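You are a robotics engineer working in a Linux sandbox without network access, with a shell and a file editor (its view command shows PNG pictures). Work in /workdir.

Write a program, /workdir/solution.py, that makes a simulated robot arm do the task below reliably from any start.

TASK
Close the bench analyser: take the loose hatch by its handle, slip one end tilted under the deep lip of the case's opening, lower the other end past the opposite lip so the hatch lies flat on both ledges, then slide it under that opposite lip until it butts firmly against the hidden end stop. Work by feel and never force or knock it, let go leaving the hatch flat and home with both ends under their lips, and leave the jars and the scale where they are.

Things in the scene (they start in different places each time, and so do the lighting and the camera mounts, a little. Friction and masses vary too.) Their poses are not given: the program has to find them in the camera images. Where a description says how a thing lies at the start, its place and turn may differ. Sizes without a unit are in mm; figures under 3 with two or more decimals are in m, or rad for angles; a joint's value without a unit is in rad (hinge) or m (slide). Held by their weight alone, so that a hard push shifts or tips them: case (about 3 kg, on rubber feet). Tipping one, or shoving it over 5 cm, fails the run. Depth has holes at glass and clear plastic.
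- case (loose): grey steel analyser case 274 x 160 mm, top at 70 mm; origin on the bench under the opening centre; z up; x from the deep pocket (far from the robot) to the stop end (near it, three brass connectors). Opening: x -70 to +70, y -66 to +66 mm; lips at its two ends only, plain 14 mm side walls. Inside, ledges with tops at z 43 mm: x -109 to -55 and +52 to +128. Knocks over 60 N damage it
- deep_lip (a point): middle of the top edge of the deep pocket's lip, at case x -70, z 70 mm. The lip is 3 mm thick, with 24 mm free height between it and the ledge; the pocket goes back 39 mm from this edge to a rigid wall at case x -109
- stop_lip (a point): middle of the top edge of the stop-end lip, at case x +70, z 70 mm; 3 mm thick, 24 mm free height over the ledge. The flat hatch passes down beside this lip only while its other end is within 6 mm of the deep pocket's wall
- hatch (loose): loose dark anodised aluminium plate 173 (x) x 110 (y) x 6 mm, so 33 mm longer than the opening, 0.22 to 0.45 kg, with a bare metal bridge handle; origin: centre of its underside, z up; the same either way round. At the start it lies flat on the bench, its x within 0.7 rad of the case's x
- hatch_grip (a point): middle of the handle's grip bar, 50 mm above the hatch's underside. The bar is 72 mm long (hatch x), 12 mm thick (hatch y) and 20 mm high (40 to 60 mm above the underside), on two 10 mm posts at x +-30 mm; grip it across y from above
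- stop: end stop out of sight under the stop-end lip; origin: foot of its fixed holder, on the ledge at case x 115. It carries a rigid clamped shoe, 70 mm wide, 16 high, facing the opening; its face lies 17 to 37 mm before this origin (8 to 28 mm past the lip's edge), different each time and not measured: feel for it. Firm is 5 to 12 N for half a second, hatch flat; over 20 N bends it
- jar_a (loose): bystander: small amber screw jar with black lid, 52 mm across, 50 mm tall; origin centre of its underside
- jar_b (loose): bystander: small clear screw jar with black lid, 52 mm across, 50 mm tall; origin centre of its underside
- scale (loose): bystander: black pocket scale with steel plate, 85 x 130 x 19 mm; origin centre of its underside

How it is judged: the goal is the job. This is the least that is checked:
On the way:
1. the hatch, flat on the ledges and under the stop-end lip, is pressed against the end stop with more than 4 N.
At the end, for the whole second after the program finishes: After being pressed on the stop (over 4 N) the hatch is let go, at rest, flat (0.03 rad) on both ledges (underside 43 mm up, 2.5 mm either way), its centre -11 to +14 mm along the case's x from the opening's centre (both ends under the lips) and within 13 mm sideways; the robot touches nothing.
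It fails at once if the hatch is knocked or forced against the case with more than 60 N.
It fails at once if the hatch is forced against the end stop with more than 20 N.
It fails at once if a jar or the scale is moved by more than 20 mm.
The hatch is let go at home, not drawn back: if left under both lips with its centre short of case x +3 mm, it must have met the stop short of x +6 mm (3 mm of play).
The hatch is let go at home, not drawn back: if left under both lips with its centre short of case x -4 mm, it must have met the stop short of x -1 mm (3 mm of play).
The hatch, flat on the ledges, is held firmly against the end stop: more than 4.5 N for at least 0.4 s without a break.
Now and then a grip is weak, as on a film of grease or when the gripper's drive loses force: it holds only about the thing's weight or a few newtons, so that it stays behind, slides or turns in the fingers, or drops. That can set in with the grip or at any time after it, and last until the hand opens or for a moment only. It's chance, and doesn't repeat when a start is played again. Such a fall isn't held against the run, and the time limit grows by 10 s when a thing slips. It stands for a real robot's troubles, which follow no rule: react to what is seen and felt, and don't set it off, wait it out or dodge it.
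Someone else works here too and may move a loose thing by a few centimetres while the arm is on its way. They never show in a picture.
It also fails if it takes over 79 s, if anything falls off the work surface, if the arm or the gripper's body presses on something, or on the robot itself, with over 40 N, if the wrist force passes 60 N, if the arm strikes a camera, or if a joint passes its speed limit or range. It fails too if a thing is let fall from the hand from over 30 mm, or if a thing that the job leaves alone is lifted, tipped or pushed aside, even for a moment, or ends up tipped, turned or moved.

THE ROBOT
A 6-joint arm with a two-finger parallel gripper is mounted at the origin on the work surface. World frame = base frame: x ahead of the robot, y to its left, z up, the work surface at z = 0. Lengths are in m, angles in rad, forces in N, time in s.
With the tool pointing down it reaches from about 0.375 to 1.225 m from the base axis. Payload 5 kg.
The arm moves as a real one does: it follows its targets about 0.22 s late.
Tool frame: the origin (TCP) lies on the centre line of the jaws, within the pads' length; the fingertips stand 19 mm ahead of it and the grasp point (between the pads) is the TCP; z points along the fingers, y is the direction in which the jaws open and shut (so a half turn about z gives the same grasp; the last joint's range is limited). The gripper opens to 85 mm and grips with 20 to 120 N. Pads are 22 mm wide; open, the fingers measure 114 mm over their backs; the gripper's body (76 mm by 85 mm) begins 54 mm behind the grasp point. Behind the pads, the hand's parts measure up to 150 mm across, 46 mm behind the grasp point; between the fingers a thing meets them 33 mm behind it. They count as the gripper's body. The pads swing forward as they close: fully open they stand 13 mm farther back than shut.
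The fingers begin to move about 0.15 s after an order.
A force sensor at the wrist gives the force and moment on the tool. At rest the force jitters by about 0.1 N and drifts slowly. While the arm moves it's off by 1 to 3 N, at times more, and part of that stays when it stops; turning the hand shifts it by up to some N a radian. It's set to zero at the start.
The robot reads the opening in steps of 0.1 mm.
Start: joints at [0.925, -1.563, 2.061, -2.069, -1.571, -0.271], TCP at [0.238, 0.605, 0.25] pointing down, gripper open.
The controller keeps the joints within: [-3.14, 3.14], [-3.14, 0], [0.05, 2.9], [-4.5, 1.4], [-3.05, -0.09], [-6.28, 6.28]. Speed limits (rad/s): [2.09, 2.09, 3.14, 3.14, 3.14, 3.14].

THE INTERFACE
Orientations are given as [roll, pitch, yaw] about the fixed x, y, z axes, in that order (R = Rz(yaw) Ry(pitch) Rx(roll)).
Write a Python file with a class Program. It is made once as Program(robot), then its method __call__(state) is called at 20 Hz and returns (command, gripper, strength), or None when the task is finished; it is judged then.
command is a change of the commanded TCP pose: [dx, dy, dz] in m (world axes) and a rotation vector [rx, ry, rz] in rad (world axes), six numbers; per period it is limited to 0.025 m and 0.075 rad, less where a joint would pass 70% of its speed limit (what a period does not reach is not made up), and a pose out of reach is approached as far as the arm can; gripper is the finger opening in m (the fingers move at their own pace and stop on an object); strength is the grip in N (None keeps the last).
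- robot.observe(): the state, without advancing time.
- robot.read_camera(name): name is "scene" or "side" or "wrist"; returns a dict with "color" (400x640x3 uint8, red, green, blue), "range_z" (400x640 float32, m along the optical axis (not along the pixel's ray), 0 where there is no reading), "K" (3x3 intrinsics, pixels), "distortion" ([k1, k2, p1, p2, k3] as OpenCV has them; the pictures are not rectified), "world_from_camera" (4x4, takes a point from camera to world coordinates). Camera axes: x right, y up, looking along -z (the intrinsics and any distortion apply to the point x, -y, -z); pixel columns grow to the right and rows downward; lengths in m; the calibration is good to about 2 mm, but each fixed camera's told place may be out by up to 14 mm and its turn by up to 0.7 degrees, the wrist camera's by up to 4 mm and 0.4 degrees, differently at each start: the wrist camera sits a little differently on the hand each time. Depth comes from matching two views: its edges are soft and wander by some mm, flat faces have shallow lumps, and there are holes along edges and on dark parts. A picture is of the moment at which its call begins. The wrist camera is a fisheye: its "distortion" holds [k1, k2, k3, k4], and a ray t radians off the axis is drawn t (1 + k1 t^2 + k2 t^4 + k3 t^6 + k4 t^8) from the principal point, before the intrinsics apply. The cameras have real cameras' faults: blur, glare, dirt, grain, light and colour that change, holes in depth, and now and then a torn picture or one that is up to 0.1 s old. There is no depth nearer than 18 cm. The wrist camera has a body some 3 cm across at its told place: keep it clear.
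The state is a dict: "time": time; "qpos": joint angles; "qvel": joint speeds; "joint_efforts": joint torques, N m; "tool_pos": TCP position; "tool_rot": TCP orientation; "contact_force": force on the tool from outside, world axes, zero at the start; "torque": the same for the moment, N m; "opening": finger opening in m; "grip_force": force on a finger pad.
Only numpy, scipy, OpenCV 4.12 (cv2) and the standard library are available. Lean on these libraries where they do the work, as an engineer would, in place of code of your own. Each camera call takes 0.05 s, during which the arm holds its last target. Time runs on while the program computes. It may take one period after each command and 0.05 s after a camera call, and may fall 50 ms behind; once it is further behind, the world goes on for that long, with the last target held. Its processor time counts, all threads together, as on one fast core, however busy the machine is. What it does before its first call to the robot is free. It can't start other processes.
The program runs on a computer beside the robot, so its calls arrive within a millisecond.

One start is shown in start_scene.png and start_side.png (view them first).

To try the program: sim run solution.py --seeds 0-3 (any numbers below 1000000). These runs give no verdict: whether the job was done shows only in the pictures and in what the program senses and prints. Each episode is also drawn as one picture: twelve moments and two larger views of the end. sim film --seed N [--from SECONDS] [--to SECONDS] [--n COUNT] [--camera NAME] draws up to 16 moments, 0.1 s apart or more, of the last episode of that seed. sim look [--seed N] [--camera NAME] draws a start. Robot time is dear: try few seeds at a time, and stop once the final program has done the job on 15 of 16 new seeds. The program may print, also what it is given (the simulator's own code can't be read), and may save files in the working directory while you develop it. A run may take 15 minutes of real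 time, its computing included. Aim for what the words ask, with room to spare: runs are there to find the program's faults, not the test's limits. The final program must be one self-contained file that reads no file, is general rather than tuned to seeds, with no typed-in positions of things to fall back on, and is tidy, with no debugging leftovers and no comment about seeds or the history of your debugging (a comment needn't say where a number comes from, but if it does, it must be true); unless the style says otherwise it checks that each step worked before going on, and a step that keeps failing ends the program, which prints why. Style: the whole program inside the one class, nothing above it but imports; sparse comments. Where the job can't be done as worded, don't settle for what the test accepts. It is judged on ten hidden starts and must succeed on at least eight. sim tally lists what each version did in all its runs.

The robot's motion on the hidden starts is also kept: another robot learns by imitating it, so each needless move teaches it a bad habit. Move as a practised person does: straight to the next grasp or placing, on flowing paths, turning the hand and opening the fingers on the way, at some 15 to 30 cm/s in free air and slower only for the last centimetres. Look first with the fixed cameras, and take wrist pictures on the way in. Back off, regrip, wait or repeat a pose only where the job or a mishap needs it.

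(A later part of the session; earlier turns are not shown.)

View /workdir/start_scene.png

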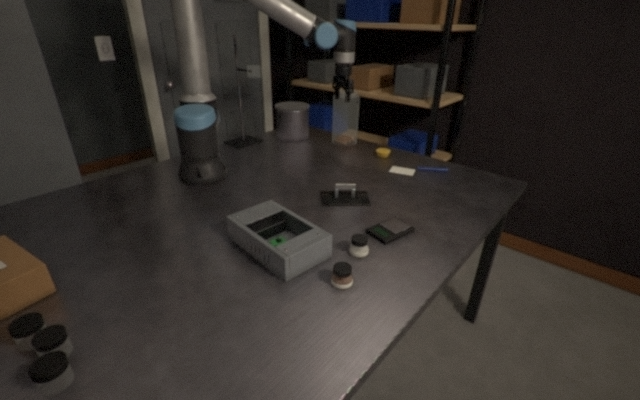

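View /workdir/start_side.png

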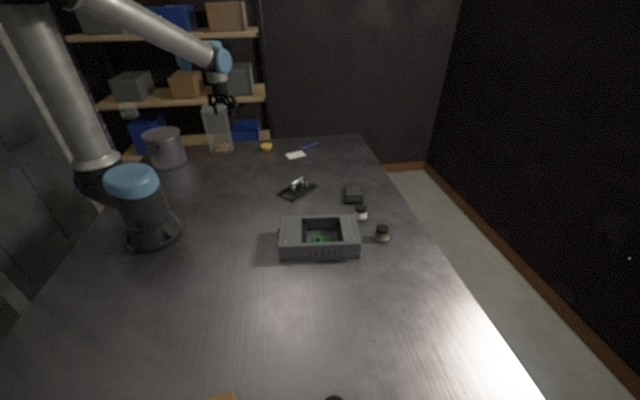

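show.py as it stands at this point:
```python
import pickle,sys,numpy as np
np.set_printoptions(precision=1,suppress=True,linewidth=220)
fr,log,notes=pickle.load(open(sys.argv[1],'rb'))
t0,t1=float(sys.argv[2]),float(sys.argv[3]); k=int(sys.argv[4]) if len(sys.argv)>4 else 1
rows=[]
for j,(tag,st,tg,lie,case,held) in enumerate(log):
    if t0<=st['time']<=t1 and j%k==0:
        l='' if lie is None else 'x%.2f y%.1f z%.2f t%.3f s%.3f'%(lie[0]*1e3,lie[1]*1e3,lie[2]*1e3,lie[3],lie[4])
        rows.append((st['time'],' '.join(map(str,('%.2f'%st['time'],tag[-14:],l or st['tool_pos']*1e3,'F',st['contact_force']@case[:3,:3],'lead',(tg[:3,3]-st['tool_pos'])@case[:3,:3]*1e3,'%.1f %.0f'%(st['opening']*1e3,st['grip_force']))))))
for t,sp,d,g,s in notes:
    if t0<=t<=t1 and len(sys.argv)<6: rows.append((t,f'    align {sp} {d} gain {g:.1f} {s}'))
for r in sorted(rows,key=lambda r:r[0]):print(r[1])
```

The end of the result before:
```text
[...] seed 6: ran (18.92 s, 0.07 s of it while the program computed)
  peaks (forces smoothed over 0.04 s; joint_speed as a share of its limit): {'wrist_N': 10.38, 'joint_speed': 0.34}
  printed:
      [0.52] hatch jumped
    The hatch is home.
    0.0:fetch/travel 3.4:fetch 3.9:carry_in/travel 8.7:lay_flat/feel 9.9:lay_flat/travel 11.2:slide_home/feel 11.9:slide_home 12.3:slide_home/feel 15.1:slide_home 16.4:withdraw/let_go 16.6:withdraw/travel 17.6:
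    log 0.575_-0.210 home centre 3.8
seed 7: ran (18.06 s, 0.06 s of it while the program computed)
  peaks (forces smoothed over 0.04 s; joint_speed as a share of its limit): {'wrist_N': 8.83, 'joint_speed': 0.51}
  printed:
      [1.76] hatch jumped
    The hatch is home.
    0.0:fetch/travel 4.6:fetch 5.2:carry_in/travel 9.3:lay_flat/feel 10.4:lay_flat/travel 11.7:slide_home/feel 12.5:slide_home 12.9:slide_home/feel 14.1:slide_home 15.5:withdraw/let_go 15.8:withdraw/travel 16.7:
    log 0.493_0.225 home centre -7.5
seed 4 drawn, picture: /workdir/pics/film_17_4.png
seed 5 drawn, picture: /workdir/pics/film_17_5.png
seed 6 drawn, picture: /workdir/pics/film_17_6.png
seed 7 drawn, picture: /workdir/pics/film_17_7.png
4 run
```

```bash
cd /workdir; python3 show.py data/r_0.537_-0.163.pkl 8.5 12.2 1; python3 show.py data/r_0.575_-0.210.pkl 14.8 16.8 1 x;  python3 show.py data/r_0.493_0.225.pkl 12.3 15.9 2 x
```

```text
8.52 /lay_flat/feel x-105.06 y-0.1 z47.72 t0.200 s0.000 F [ 0.7 -4.3 -3.4] lead [-1.8  0.1  0.2] 10.7 79
8.57 /lay_flat/feel x-105.38 y-0.1 z47.76 t0.200 s0.000 F [ 0.4 -4.3 -3.5] lead [-1.8  0.1  0.2] 10.7 79
8.62 /lay_flat/feel x-105.67 y-0.1 z47.75 t0.200 s0.000 F [-0.1 -4.2 -3.2] lead [-1.8  0.1  0.2] 10.7 79
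8.67 /lay_flat/feel x-105.95 y-0.1 z47.73 t0.200 s0.000 F [-0.1 -4.4 -3.2] lead [-1.8  0.1  0.2] 10.7 79
8.72 /lay_flat/feel x-106.26 y-0.1 z47.72 t0.200 s0.000 F [ 0.3 -4.5 -3.4] lead [-1.8  0.1  0.2] 10.7 79
8.77 /lay_flat/feel x-106.57 y-0.1 z47.73 t0.201 s0.000 F [ 0.1 -4.4 -3.5] lead [-1.8  0.1  0.2] 10.7 79
8.82 /lay_flat/feel x-106.88 y-0.1 z47.74 t0.200 s0.000 F [ 0.1 -4.3 -3.3] lead [-1.8  0.1  0.2] 10.7 79
8.87 /lay_flat/feel x-107.17 y-0.1 z47.73 t0.200 s0.000 F [ 0.1 -4.2 -3.4] lead [-1.8  0.1  0.2] 10.7 79
8.92 /lay_flat/feel x-107.46 y-0.1 z47.73 t0.200 s0.000 F [ 0.1 -4.6 -3.4] lead [-1.8  0.1  0.2] 10.7 79
8.97 /lay_flat/feel x-107.75 y-0.1 z47.72 t0.201 s0.000 F [ 0.9 -4.3 -2.8] lead [-1.8  0.1  0.2] 10.7 79
9.02 /lay_flat/feel x-107.91 y-0.1 z47.64 t0.201 s0.000 F [ 2.9 -4.  -2.6] lead [-1.9  0.1  0.3] 10.7 79
9.07 /lay_flat/feel x-108.03 y-0.2 z47.53 t0.201 s0.000 F [ 4.5 -4.1 -2.1] lead [-0.7  0.1  0.4] 10.7 79
9.12 ay_flat/travel x-107.80 y-0.2 z47.43 t0.201 s0.000 F [ 5.8 -3.6 -1.5] lead [-0.4  0.2  0.3] 10.7 79
9.17 ay_flat/travel x-107.91 y-0.2 z47.35 t0.202 s0.000 F [ 7.1 -3.9 -1.1] lead [0. 0. 0.] 10.7 79
9.22 recover x-107.87 y-0.2 z47.28 t0.202 s0.000 F [ 6.3 -4.  -1.7] lead [0. 0. 0.] 10.7 79
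9.27 recover x-107.81 y-0.2 z47.26 t0.202 s0.000 F [ 4.9 -3.7 -2.9] lead [0. 0. 0.] 10.7 79
9.32 recover x-107.72 y-0.2 z47.21 t0.202 s0.000 F [ 3.8 -3.5 -3.4] lead [0. 0. 0.] 10.7 79
9.37 et_down/travel x-107.60 y-0.3 z47.10 t0.202 s0.000 F [ 3.2 -3.4 -2.9] lead [ 0.   0.  -0.1] 10.7 79
    align (0, 2, 4) [-0.5 -0.   0.  -0.  -0.   0. ] gain 0.0 [0.5 0.  0.6 0.5 0.8 0.7 0.8 0.8 0.8 0.8 0.8 0.9]
9.47 et_down/travel x-107.48 y-0.3 z46.97 t0.202 s0.000 F [ 2.1 -3.8 -3.2] lead [ 0.1  0.1 -0.2] 10.7 79
9.52 et_down/travel x-107.42 y-0.3 z46.92 t0.202 s0.000 F [ 1.5 -3.8 -3. ] lead [ 0.2  0.1 -0.4] 10.7 79
9.57 et_down/travel x-107.42 y-0.3 z46.90 t0.202 s0.000 F [ 1.7 -3.6 -2.9] lead [ 0.6  0.1 -1. ] 10.7 79
    align (0, 2, 4) [ 0.  0.  0. -0.  0.  0.] gain 0.0 [0.6 0.  0.6 0.6 0.8 0.8 0.8 0.8 0.8 0.8 0.8 0.9]
9.67 et_down/travel x-107.42 y-0.3 z46.88 t0.199 s0.000 F [ 1.2 -4.  -2.5] lead [ 0.8  0.1 -1.2] 10.7 79
9.72 et_down/travel x-107.42 y-0.3 z46.84 t0.198 s0.000 F [ 1.3 -4.2 -2.5] lead [ 1.   0.1 -1.5] 10.7 79
9.77 et_down/travel x-107.44 y-0.3 z46.86 t0.195 s0.000 F [ 1.8 -4.1 -2.5] lead [ 1.2  0.1 -1.8] 10.7 79
9.82 et_down/travel x-107.46 y-0.3 z46.79 t0.191 s0.000 F [ 1.3 -3.8 -2.6] lead [ 1.7  0.1 -2.5] 10.7 79
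    align (0, 2, 4) [-0.  0.  0.  0.  0.  0.] gain 0.0 [0.5 0.  0.7 0.5 0.8 0.8 0.8 0.8 0.8 0.8 0.8 0.9]
9.92 et_down/travel x-107.49 y-0.3 z46.70 t0.182 s0.000 F [ 1.4 -3.6 -2.8] lead [ 1.5  0.1 -2.2] 10.7 79
9.97 et_down/travel x-107.48 y-0.3 z46.66 t0.177 s0.000 F [ 1.2 -3.5 -2.7] lead [ 1.5  0.1 -2.3] 10.7 79
10.02 et_down/travel x-107.58 y-0.3 z46.69 t0.172 s0.000 F [ 1.5 -3.8 -3. ] lead [ 1.6  0.1 -2.4] 10.7 79
10.07 et_down/travel x-107.57 y-0.3 z46.61 t0.166 s0.000 F [ 1.7 -3.8 -3.3] lead [ 2.   0.1 -2.8] 10.7 79
    align (0, 2, 4) [-2.2 -0.  -0.6 -0.   1.7  0. ] gain 0.1 [0.5 0.  0.6 0.5 0.8 0.7 0.8 0.7 0.8 0.8 0.8 0.9]
10.17 et_down/travel x-107.60 y-0.3 z46.54 t0.154 s0.000 F [ 1.1 -4.1 -2.9] lead [ 1.6  0.1 -2.3] 10.7 79
10.22 et_down/travel x-107.63 y-0.3 z46.55 t0.149 s0.000 F [ 0.9 -4.9 -2.7] lead [ 1.6  0.2 -2.4] 10.7 79
10.27 et_down/travel x-107.67 y-0.2 z46.51 t0.143 s0.000 F [ 1.3 -4.7 -3.4] lead [ 1.7  0.1 -2.4] 10.7 79
10.32 et_down/travel x-107.67 y-0.3 z46.50 t0.136 s0.000 F [ 1.1 -4.3 -3.8] lead [ 2.   0.2 -2.9] 10.7 79
    align (0, 2, 4) [-2.7  0.  -0.6 -0.   2.1  0. ] gain 0.3 [0.6 0.  0.7 0.5 0.8 0.7 0.8 0.7 0.8 0.8 0.8 0.9]
10.42 et_down/travel x-107.72 y-0.3 z46.48 t0.124 s0.000 F [ 1.1 -4.6 -3.8] lead [ 1.6  0.2 -2.3] 10.7 79
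10.47 et_down/travel x-107.72 y-0.3 z46.46 t0.119 s-0.000 F [ 0.4 -4.  -3.6] lead [ 1.7  0.2 -2.4] 10.7 79
10.52 et_down/travel x-107.81 y-0.2 z46.51 t0.113 s-0.000 F [ 0.7 -4.2 -4.1] lead [ 1.7  0.1 -2.5] 10.7 79
10.57 et_down/travel x-107.79 y-0.2 z46.48 t0.106 s-0.000 F [ 0.1 -4.2 -3.7] lead [ 2.1  0.1 -2.9] 10.7 79
    align (0, 2, 4) [-2.7 -0.  -0.6 -0.   2.1 -0. ] gain 0.3 [0.4 0.  0.8 0.6 0.8 0.8 0.8 0.7 0.8 0.8 0.8 0.9]
10.67 et_down/travel x-107.81 y-0.2 z46.49 t0.094 s-0.000 F [ 0.4 -4.  -3.4] lead [ 1.7  0.1 -2.4] 10.7 79
10.72 et_down/travel x-107.78 y-0.2 z46.48 t0.088 s-0.000 F [-0.  -3.7 -3.6] lead [ 1.7  0.1 -2.4] 10.7 79
10.77 et_down/travel x-107.82 y-0.2 z46.52 t0.083 s-0.000 F [-0.1 -3.7 -3.7] lead [ 1.8  0.1 -2.5] 10.7 79
10.82 et_down/travel x-107.82 y-0.2 z46.52 t0.076 s0.000 F [ 0.2 -4.1 -3.9] lead [ 2.1  0.1 -2.9] 10.7 79
    align (0, 2, 4) [-3.2  0.  -0.7 -0.   2.4  0. ] gain 0.3 [0.4 0.  0.8 0.7 0.7 0.8 0.8 0.7 0.8 0.8 0.8 0.9]
10.92 et_down/travel x-107.75 y-0.2 z46.50 t0.064 s-0.000 F [ 0.4 -4.5 -3.8] lead [ 1.7  0.1 -2.4] 10.7 79
10.97 et_down/travel x-107.67 y-0.2 z46.47 t0.059 s-0.000 F [-0.3 -4.4 -3.1] lead [ 1.7  0.1 -2.4] 10.7 79
11.02 et_down/travel x-107.72 y-0.2 z46.51 t0.053 s-0.000 F [ 0.  -4.7 -3.1] lead [ 1.8  0.1 -2.4] 10.7 79
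11.07 et_down/travel x-107.69 y-0.1 z46.55 t0.046 s0.000 F [ 0.3 -4.9 -2.9] lead [ 1.9  0.1 -2.7] 10.7 79
    align (0, 2, 4) [-5.  -0.  -3.2  0.   4.5  0. ] gain 0.9 [0.4 0.  0.8 0.7 0.7 0.8 0.6 0.8 0.8 0.8 0.8 0.9]
11.17 et_down/travel x-107.57 y-0.1 z46.54 t0.034 s-0.000 F [ 0.4 -3.8 -3.3] lead [ 1.3  0.1 -1.9] 10.7 79
11.22 et_down/travel x-107.51 y-0.2 z46.55 t0.029 s-0.000 F [ 0.4 -4.3 -3.4] lead [ 1.2  0.1 -1.7] 10.7 79
11.27 et_down/travel x-107.51 y-0.1 z46.59 t0.024 s-0.000 F [ 0.2 -4.3 -3.3] lead [ 1.   0.1 -1.5] 10.7 79
11.32 et_down/travel x-107.45 y-0.1 z46.59 t0.018 s0.000 F [ 0.7 -4.2 -4.1] lead [ 0.8  0.1 -1.2] 10.7 79
    align (0, 2, 4) [-4.5 -0.  -2.   0.   3.8 -0. ] gain 0.5 [0.4 0.  0.8 0.7 0.7 0.9 0.7 0.9 0.8 0.8 0.8 0.9]
11.42 /set_down/feel x-107.36 y-0.2 z46.61 t0.010 s-0.000 F [ 0.8 -4.3 -3.8] lead [ 0.3  0.1 -1. ] 10.7 79
11.47 /set_down/feel x-107.33 y-0.1 z46.62 t0.007 s-0.000 F [ 0.4 -4.3 -3.7] lead [ 0.1  0.1 -1.3] 10.7 79
11.52 /set_down/feel x-107.31 y-0.1 z46.61 t0.005 s-0.000 F [ 0.3 -4.6 -4. ] lead [-0.   0.1 -1.6] 10.7 79
11.57 /set_down/feel x-107.32 y-0.1 z46.53 t0.004 s0.000 F [ 0.5 -4.1 -3.8] lead [-0.1  0.1 -1.8] 10.7 79
11.62 /set_down/feel x-107.31 y-0.1 z46.32 t0.003 s-0.000 F [ 0.7 -4.3 -3.8] lead [-0.2  0.1 -2. ] 10.7 79
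11.67 /set_down/feel x-107.34 y-0.1 z46.04 t0.002 s0.000 F [ 0.1 -4.7 -3.9] lead [-0.2  0.1 -2.2] 10.7 79
11.72 /set_down/feel x-107.33 y-0.1 z45.65 t0.001 s-0.000 F [ 0.3 -4.6 -3.9] lead [-0.2  0.1 -2.3] 10.7 79
11.77 /set_down/feel x-107.32 y-0.1 z45.22 t0.001 s0.000 F [ 0.2 -4.2 -3.8] lead [-0.2  0.1 -2.3] 10.7 79
11.82 /set_down/feel x-107.34 y-0.1 z44.78 t0.001 s-0.000 F [ 0.1 -4.1 -3.7] lead [-0.2  0.1 -2.4] 10.7 79
11.87 /set_down/feel x-107.32 y-0.1 z44.29 t0.001 s-0.000 F [ 0.4 -4.1 -3.5] lead [-0.2  0.1 -2.4] 10.7 79
11.92 /set_down/feel x-107.33 y-0.1 z43.82 t0.001 s-0.000 F [ 0.6 -4.1 -3.3] lead [-0.2  0.1 -2.4] 10.7 79
11.97 /set_down/feel x-107.31 y-0.1 z43.32 t0.001 s-0.000 F [ 2.8 -5.1  6.9] lead [-0.3  0.1 -0.1] 10.7 80
12.02 recover/let_go [ 563.2 -159.3   93.5] F [ 3.7 -5.1 12.7] lead [ 0.1 -0.   0. ] 10.7 81
12.07 recover/let_go [ 563.5 -159.5   93.5] F [ 4.4 -5.9 16.4] lead [ 0.4 -0.1  0. ] 10.7 82
12.12 recover/let_go [ 563.6 -159.5   93.5] F [ 2.5 -5.1 11. ] lead [ 0.6 -0.2 -0. ] 10.7 81
12.17 recover/let_go [ 563.6 -159.5   93.6] F [-1.7 -4.   4.1] lead [ 0.5 -0.2 -0.1] 10.7 80
14.82 lide_home/feel x-83.93 y-0.1 z43.39 t0.000 s0.000 F [-2.8  3.8 -1.3] lead [1.8 0.1 0.1] 10.7 79
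14.87 lide_home/feel x-83.60 y-0.0 z43.41 t0.000 s0.000 F [-3.   4.  -1.2] lead [1.8 0.  0.1] 10.7 79
14.92 lide_home/feel x-83.25 y-0.1 z43.42 t0.000 s0.000 F [-2.7  4.  -1.2] lead [1.8 0.  0.1] 10.7 79
14.97 lide_home/feel x-82.90 y-0.1 z43.41 t0.000 s0.000 F [-4.8  3.7 -2.3] lead [1.8 0.1 0.1] 10.7 79
15.02 lide_home/feel x-82.78 y-0.1 z43.56 t-0.000 s0.000 F [-7.7  2.6 -1.7] lead [ 0.4  0.  -0.1] 10.7 79
15.07 all/slide_home x-82.66 y0.0 z43.75 t-0.001 s0.000 F [-10.2   2.2  -1.3] lead [ 0.3 -0.  -0.2] 10.7 79
15.12 all/slide_home x-82.53 y0.0 z43.86 t-0.001 s0.000 F [-11.3   2.   -1.4] lead [ 0.2 -0.  -0.3] 10.7 79
15.17 all/slide_home x-82.55 y0.0 z43.92 t-0.001 s0.000 F [-10.6   2.2  -2.2] lead [ 0.2 -0.  -0.4] 10.7 79
15.22 all/slide_home x-82.61 y-0.0 z43.88 t-0.001 s0.000 F [-10.2   2.4  -2.2] lead [ 0.3 -0.  -0.4] 10.7 79
15.27 all/slide_home x-82.64 y-0.1 z43.81 t-0.001 s0.000 F [-9.6  2.3 -2.1] lead [ 0.3  0.1 -0.4] 10.7 79
15.32 all/slide_home x-82.67 y-0.0 z43.79 t-0.001 s0.000 F [-9.3  2.5 -1.9] lead [ 0.4 -0.  -0.4] 10.7 79
15.37 all/slide_home x-82.73 y0.0 z43.77 t-0.001 s0.000 F [-9.2  2.3 -1.7] lead [ 0.5 -0.  -0.4] 10.7 79
15.42 all/slide_home x-82.71 y-0.0 z43.70 t-0.001 s0.000 F [-9.1  2.3 -1.5] lead [ 0.5 -0.  -0.4] 10.7 79
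15.47 all/slide_home x-82.72 y-0.0 z43.68 t-0.001 s0.000 F [-9.1  2.3 -1.5] lead [ 0.5 -0.  -0.4] 10.7 79
15.52 all/slide_home x-82.73 y0.0 z43.65 t-0.001 s0.000 F [-9.3  2.3 -1.2] lead [ 0.6 -0.  -0.4] 10.7 79
15.57 all/slide_home x-82.73 y0.0 z43.65 t-0.001 s0.000 F [-9.2  2.1 -1.1] lead [ 0.6 -0.  -0.4] 10.7 79
15.62 all/slide_home x-82.71 y0.0 z43.64 t-0.001 s0.000 F [-9.3  2.5 -1. ] lead [ 0.6 -0.1 -0.4] 10.7 79
15.67 all/slide_home x-82.73 y0.1 z43.65 t-0.001 s0.000 F [-9.7  2.2 -0.7] lead [ 0.7 -0.1 -0.4] 10.7 80
15.72 all/slide_home x-82.73 y0.1 z43.66 t-0.001 s0.000 F [-9.8  1.9 -0.7] lead [ 0.7 -0.1 -0.4] 10.7 79
15.77 all/slide_home x-82.72 y0.1 z43.67 t-0.001 s0.000 F [-10.1   2.6  -0.7] lead [ 0.7 -0.1 -0.5] 10.7 80
15.82 all/slide_home x-82.70 y0.1 z43.64 t-0.001 s0.000 F [-9.9  2.1 -0.7] lead [ 0.7 -0.1 -0.5] 10.7 80
15.87 all/slide_home x-82.71 y0.1 z43.66 t-0.001 s0.000 F [-10.3   2.6  -0.4] lead [ 0.7 -0.1 -0.5] 10.7 80
15.92 all/slide_home x-82.69 y0.1 z43.63 t-0.001 s0.000 F [-10.6   2.3  -0.3] lead [ 0.7 -0.1 -0.5] 10.7 80
15.97 all/slide_home x-82.69 y0.1 z43.62 t-0.001 s0.000 F [-10.5   2.3   0. ] lead [ 0.7 -0.1 -0.5] 10.7 80
16.02 all/slide_home x-82.72 y0.1 z43.67 t-0.002 s0.000 F [-10.7   2.4   0.1] lead [ 0.7 -0.1 -0.5] 10.7 80
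16.07 all/slide_home x-82.69 y0.1 z43.63 t-0.002 s0.000 F [-10.9   1.9  -0.1] lead [ 0.7 -0.1 -0.5] 10.7 80
16.12 all/slide_home x-82.70 y0.1 z43.63 t-0.002 s0.000 F [-11.    2.3   0.4] lead [ 0.7 -0.1 -0.5] 10.7 80
16.17 all/slide_home x-82.70 y0.1 z43.63 t-0.002 s0.000 F [-11.    2.    0.3] lead [ 0.7 -0.1 -0.5] 10.7 80
16.22 all/slide_home x-82.70 y0.1 z43.64 t-0.002 s0.000 F [-11.2   1.9   0.5] lead [ 0.7 -0.1 -0.6] 10.7 80
16.27 all/slide_home x-82.70 y0.1 z43.63 t-0.002 s0.000 F [-11.3   2.    0.3] lead [ 0.7 -0.1 -0.6] 10.7 80
16.32 all/slide_home x-82.69 y0.1 z43.59 t-0.002 s0.000 F [-11.4   1.8   0.4] lead [ 0.7 -0.1 -0.5] 10.7 80
16.37 ithdraw/let_go [ 570.3 -211.7   93.8] F [-11.3   2.2   0.5] lead [ 0.8 -0.1 -0.6] 10.7 80
16.42 ithdraw/let_go [ 570.3 -211.7   93.7] F [-11.4   1.9   0.6] lead [ 0.7 -0.1 -0.5] 10.7 80
16.47 ithdraw/let_go [ 570.3 -211.7   93.8] F [-11.6   1.8   0.4] lead [ 0.7 -0.1 -0.5] 10.7 80
16.52 ithdraw/let_go [ 570.3 -211.7   93.7] F [-11.4   1.9   0.9] lead [ 0.8 -0.1 -0.5] 10.7 80
16.57 ithdraw/let_go [ 569.9 -211.7   93.5] F [-3.3  3.8 -0.1] lead [ 0.4 -0.1 -0.3] 16.6 0
16.62 ithdraw/travel [ 569.6 -211.6   93.3] F [-2.6  3.8 -0.2] lead [ 0.1 -0.   1.1] 24.0 0
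16.67 ithdraw/travel [ 569.5 -211.5   93.2] F [-2.8  3.7  0.1] lead [-0.   0.   3.4] 31.5 0
16.72 ithdraw/travel [ 569.5 -211.5   93.2] F [-2.9  3.8  0.1] lead [-0.   0.   6.7] 38.9 0
16.77 ithdraw/travel [ 569.5 -211.5   93.5] F [-2.9  4.  -0.7] lead [-0.1  0.1 11. ] 46.4 0
12.31 lide_home/feel x-105.78 y0.0 z43.63 t0.001 s-0.000 F [-0.2  2.8 -2.8] lead [-0.2 -0.  -0.6] 10.7 79
12.41 lide_home/feel x-105.84 y0.0 z43.40 t0.000 s-0.000 F [ 0.3  3.3 -0.4] lead [-0.1 -0.  -0.7] 10.7 79
12.51 all/slide_home x-106.11 y-0.0 z43.36 t-0.000 s0.000 F [1.4 3.3 5. ] lead [ 0.8  0.  -0. ] 10.7 80
12.61 all/slide_home x-106.23 y-0.1 z43.38 t-0.001 s-0.000 F [-0.3  2.9  3.3] lead [2.5 0.  0.1] 10.7 80
12.71 all/slide_home x-105.68 y-0.0 z43.42 t-0.000 s-0.000 F [-0.2  2.7  0.8] lead [3.4 0.  0.1] 10.7 80
12.81 all/slide_home x-104.49 y-0.0 z43.39 t-0.000 s0.000 F [-0.3  2.8 -0.2] lead [3.7 0.  0.1] 10.7 80
12.91 lide_home/feel x-103.09 y0.0 z43.39 t0.000 s-0.000 F [-0.   2.3 -0.5] lead [ 3.4 -0.   0.1] 10.7 80
13.01 lide_home/feel x-101.63 y0.0 z43.41 t0.000 s-0.000 F [-0.3  3.  -1.1] lead [ 2.7 -0.   0.1] 10.7 80
13.11 lide_home/feel x-100.39 y0.0 z43.40 t0.000 s-0.000 F [ 0.1  2.9 -0.9] lead [ 2.1 -0.   0.1] 10.7 80
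13.21 lide_home/feel x-99.46 y0.0 z43.41 t0.000 s-0.000 F [-0.2  3.  -1.4] lead [ 1.9 -0.   0. ] 10.7 80
13.31 lide_home/feel x-98.68 y0.0 z43.41 t0.000 s0.000 F [-0.5  3.1 -1.4] lead [ 1.8 -0.   0. ] 10.7 80
13.41 lide_home/feel x-97.95 y0.0 z43.39 t0.000 s-0.000 F [-0.3  3.1 -1.2] lead [ 1.8 -0.   0. ] 10.7 80
13.51 lide_home/feel x-97.27 y-0.0 z43.42 t0.000 s-0.000 F [-0.2  2.9 -1.1] lead [ 1.8  0.  -0. ] 10.7 80
13.61 lide_home/feel x-96.55 y0.0 z43.38 t0.000 s-0.000 F [-0.3  2.7 -1.2] lead [ 1.8 -0.   0. ] 10.7 80
13.71 lide_home/feel x-95.90 y-0.0 z43.42 t0.000 s0.000 F [-0.1  3.2 -1. ] lead [ 1.9  0.  -0. ] 10.7 80
13.81 lide_home/feel x-95.17 y0.0 z43.38 t0.000 s-0.000 F [-0.4  3.2 -0.5] lead [ 1.8 -0.   0. ] 10.7 80
13.91 lide_home/feel x-94.48 y-0.0 z43.38 t0.000 s-0.000 F [-0.3  2.9 -0.7] lead [1.8 0.  0. ] 10.7 80
14.01 lide_home/feel x-94.13 y-0.0 z43.62 t-0.001 s-0.000 F [-4.8  2.2 -1.3] lead [ 0.6  0.  -0.2] 10.7 79
14.11 all/slide_home x-93.93 y-0.1 z43.99 t-0.002 s-0.000 F [-7.4  2.  -1.2] lead [ 0.4  0.1 -0.5] 10.7 79
14.21 all/slide_home x-93.96 y-0.1 z43.94 t-0.001 s-0.000 F [-6.2  2.1 -1.5] lead [ 0.5  0.1 -0.5] 10.7 79
14.31 all/slide_home x-94.04 y-0.1 z43.86 t-0.001 s-0.000 F [-5.7  2.1 -1.4] lead [ 0.7  0.1 -0.5] 10.7 79
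14.41 all/slide_home x-94.06 y-0.1 z43.81 t-0.001 s-0.000 F [-6.   2.4 -1. ] lead [ 0.8  0.1 -0.5] 10.7 79
14.51 all/slide_home x-94.06 y-0.1 z43.80 t-0.001 s-0.000 F [-6.3  2.4 -0.8] lead [ 0.9  0.1 -0.6] 10.7 79
14.61 all/slide_home x-94.06 y-0.1 z43.80 t-0.001 s-0.000 F [-6.5  2.4 -0.7] lead [ 0.9  0.1 -0.6] 10.7 79
14.71 all/slide_home x-94.03 y-0.1 z43.81 t-0.002 s-0.000 F [-6.7  2.6 -0.2] lead [ 1.   0.1 -0.6] 10.7 79
14.81 all/slide_home x-94.01 y-0.1 z43.79 t-0.002 s-0.000 F [-6.9  1.9  0. ] lead [ 1.   0.1 -0.6] 10.7 80
14.91 all/slide_home x-93.99 y-0.1 z43.79 t-0.002 s-0.000 F [-7.6  2.2  0.6] lead [ 1.   0.1 -0.7] 10.7 80
15.01 all/slide_home x-93.99 y-0.1 z43.79 t-0.002 s-0.000 F [-7.9  2.2  0.5] lead [ 1.   0.1 -0.7] 10.7 80
15.11 all/slide_home x-94.00 y-0.1 z43.82 t-0.002 s-0.000 F [-7.8  2.5  0.6] lead [ 1.1  0.1 -0.7] 10.7 80
15.21 all/slide_home x-94.00 y-0.2 z43.83 t-0.002 s-0.000 F [-8.1  2.2  0.6] lead [ 1.1  0.1 -0.8] 10.7 80
15.31 all/slide_home x-93.97 y-0.1 z43.81 t-0.002 s-0.000 F [-8.3  2.1  0.9] lead [ 1.1  0.1 -0.8] 10.7 80
15.41 all/slide_home x-93.99 y-0.2 z43.81 t-0.002 s-0.000 F [-8.1  2.3  1.1] lead [ 1.1  0.2 -0.8] 10.7 80
15.51 ithdraw/let_go [502.1 220.5  93.9] F [-8.4  2.3  1.3] lead [ 1.1  0.2 -0.8] 10.7 80
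15.61 ithdraw/let_go [502.1 220.4  93.9] F [-8.6  2.2  1.2] lead [ 1.1  0.1 -0.8] 10.7 80
15.71 ithdraw/let_go [501.6 220.5  93.5] F [-0.5  2.4 -0.7] lead [ 0.6  0.1 -0.4] 16.6 0
15.81 ithdraw/travel [501.  220.4  93.1] F [-0.  3. -0.] lead [ 0.  -0.   3.4] 31.5 0
```

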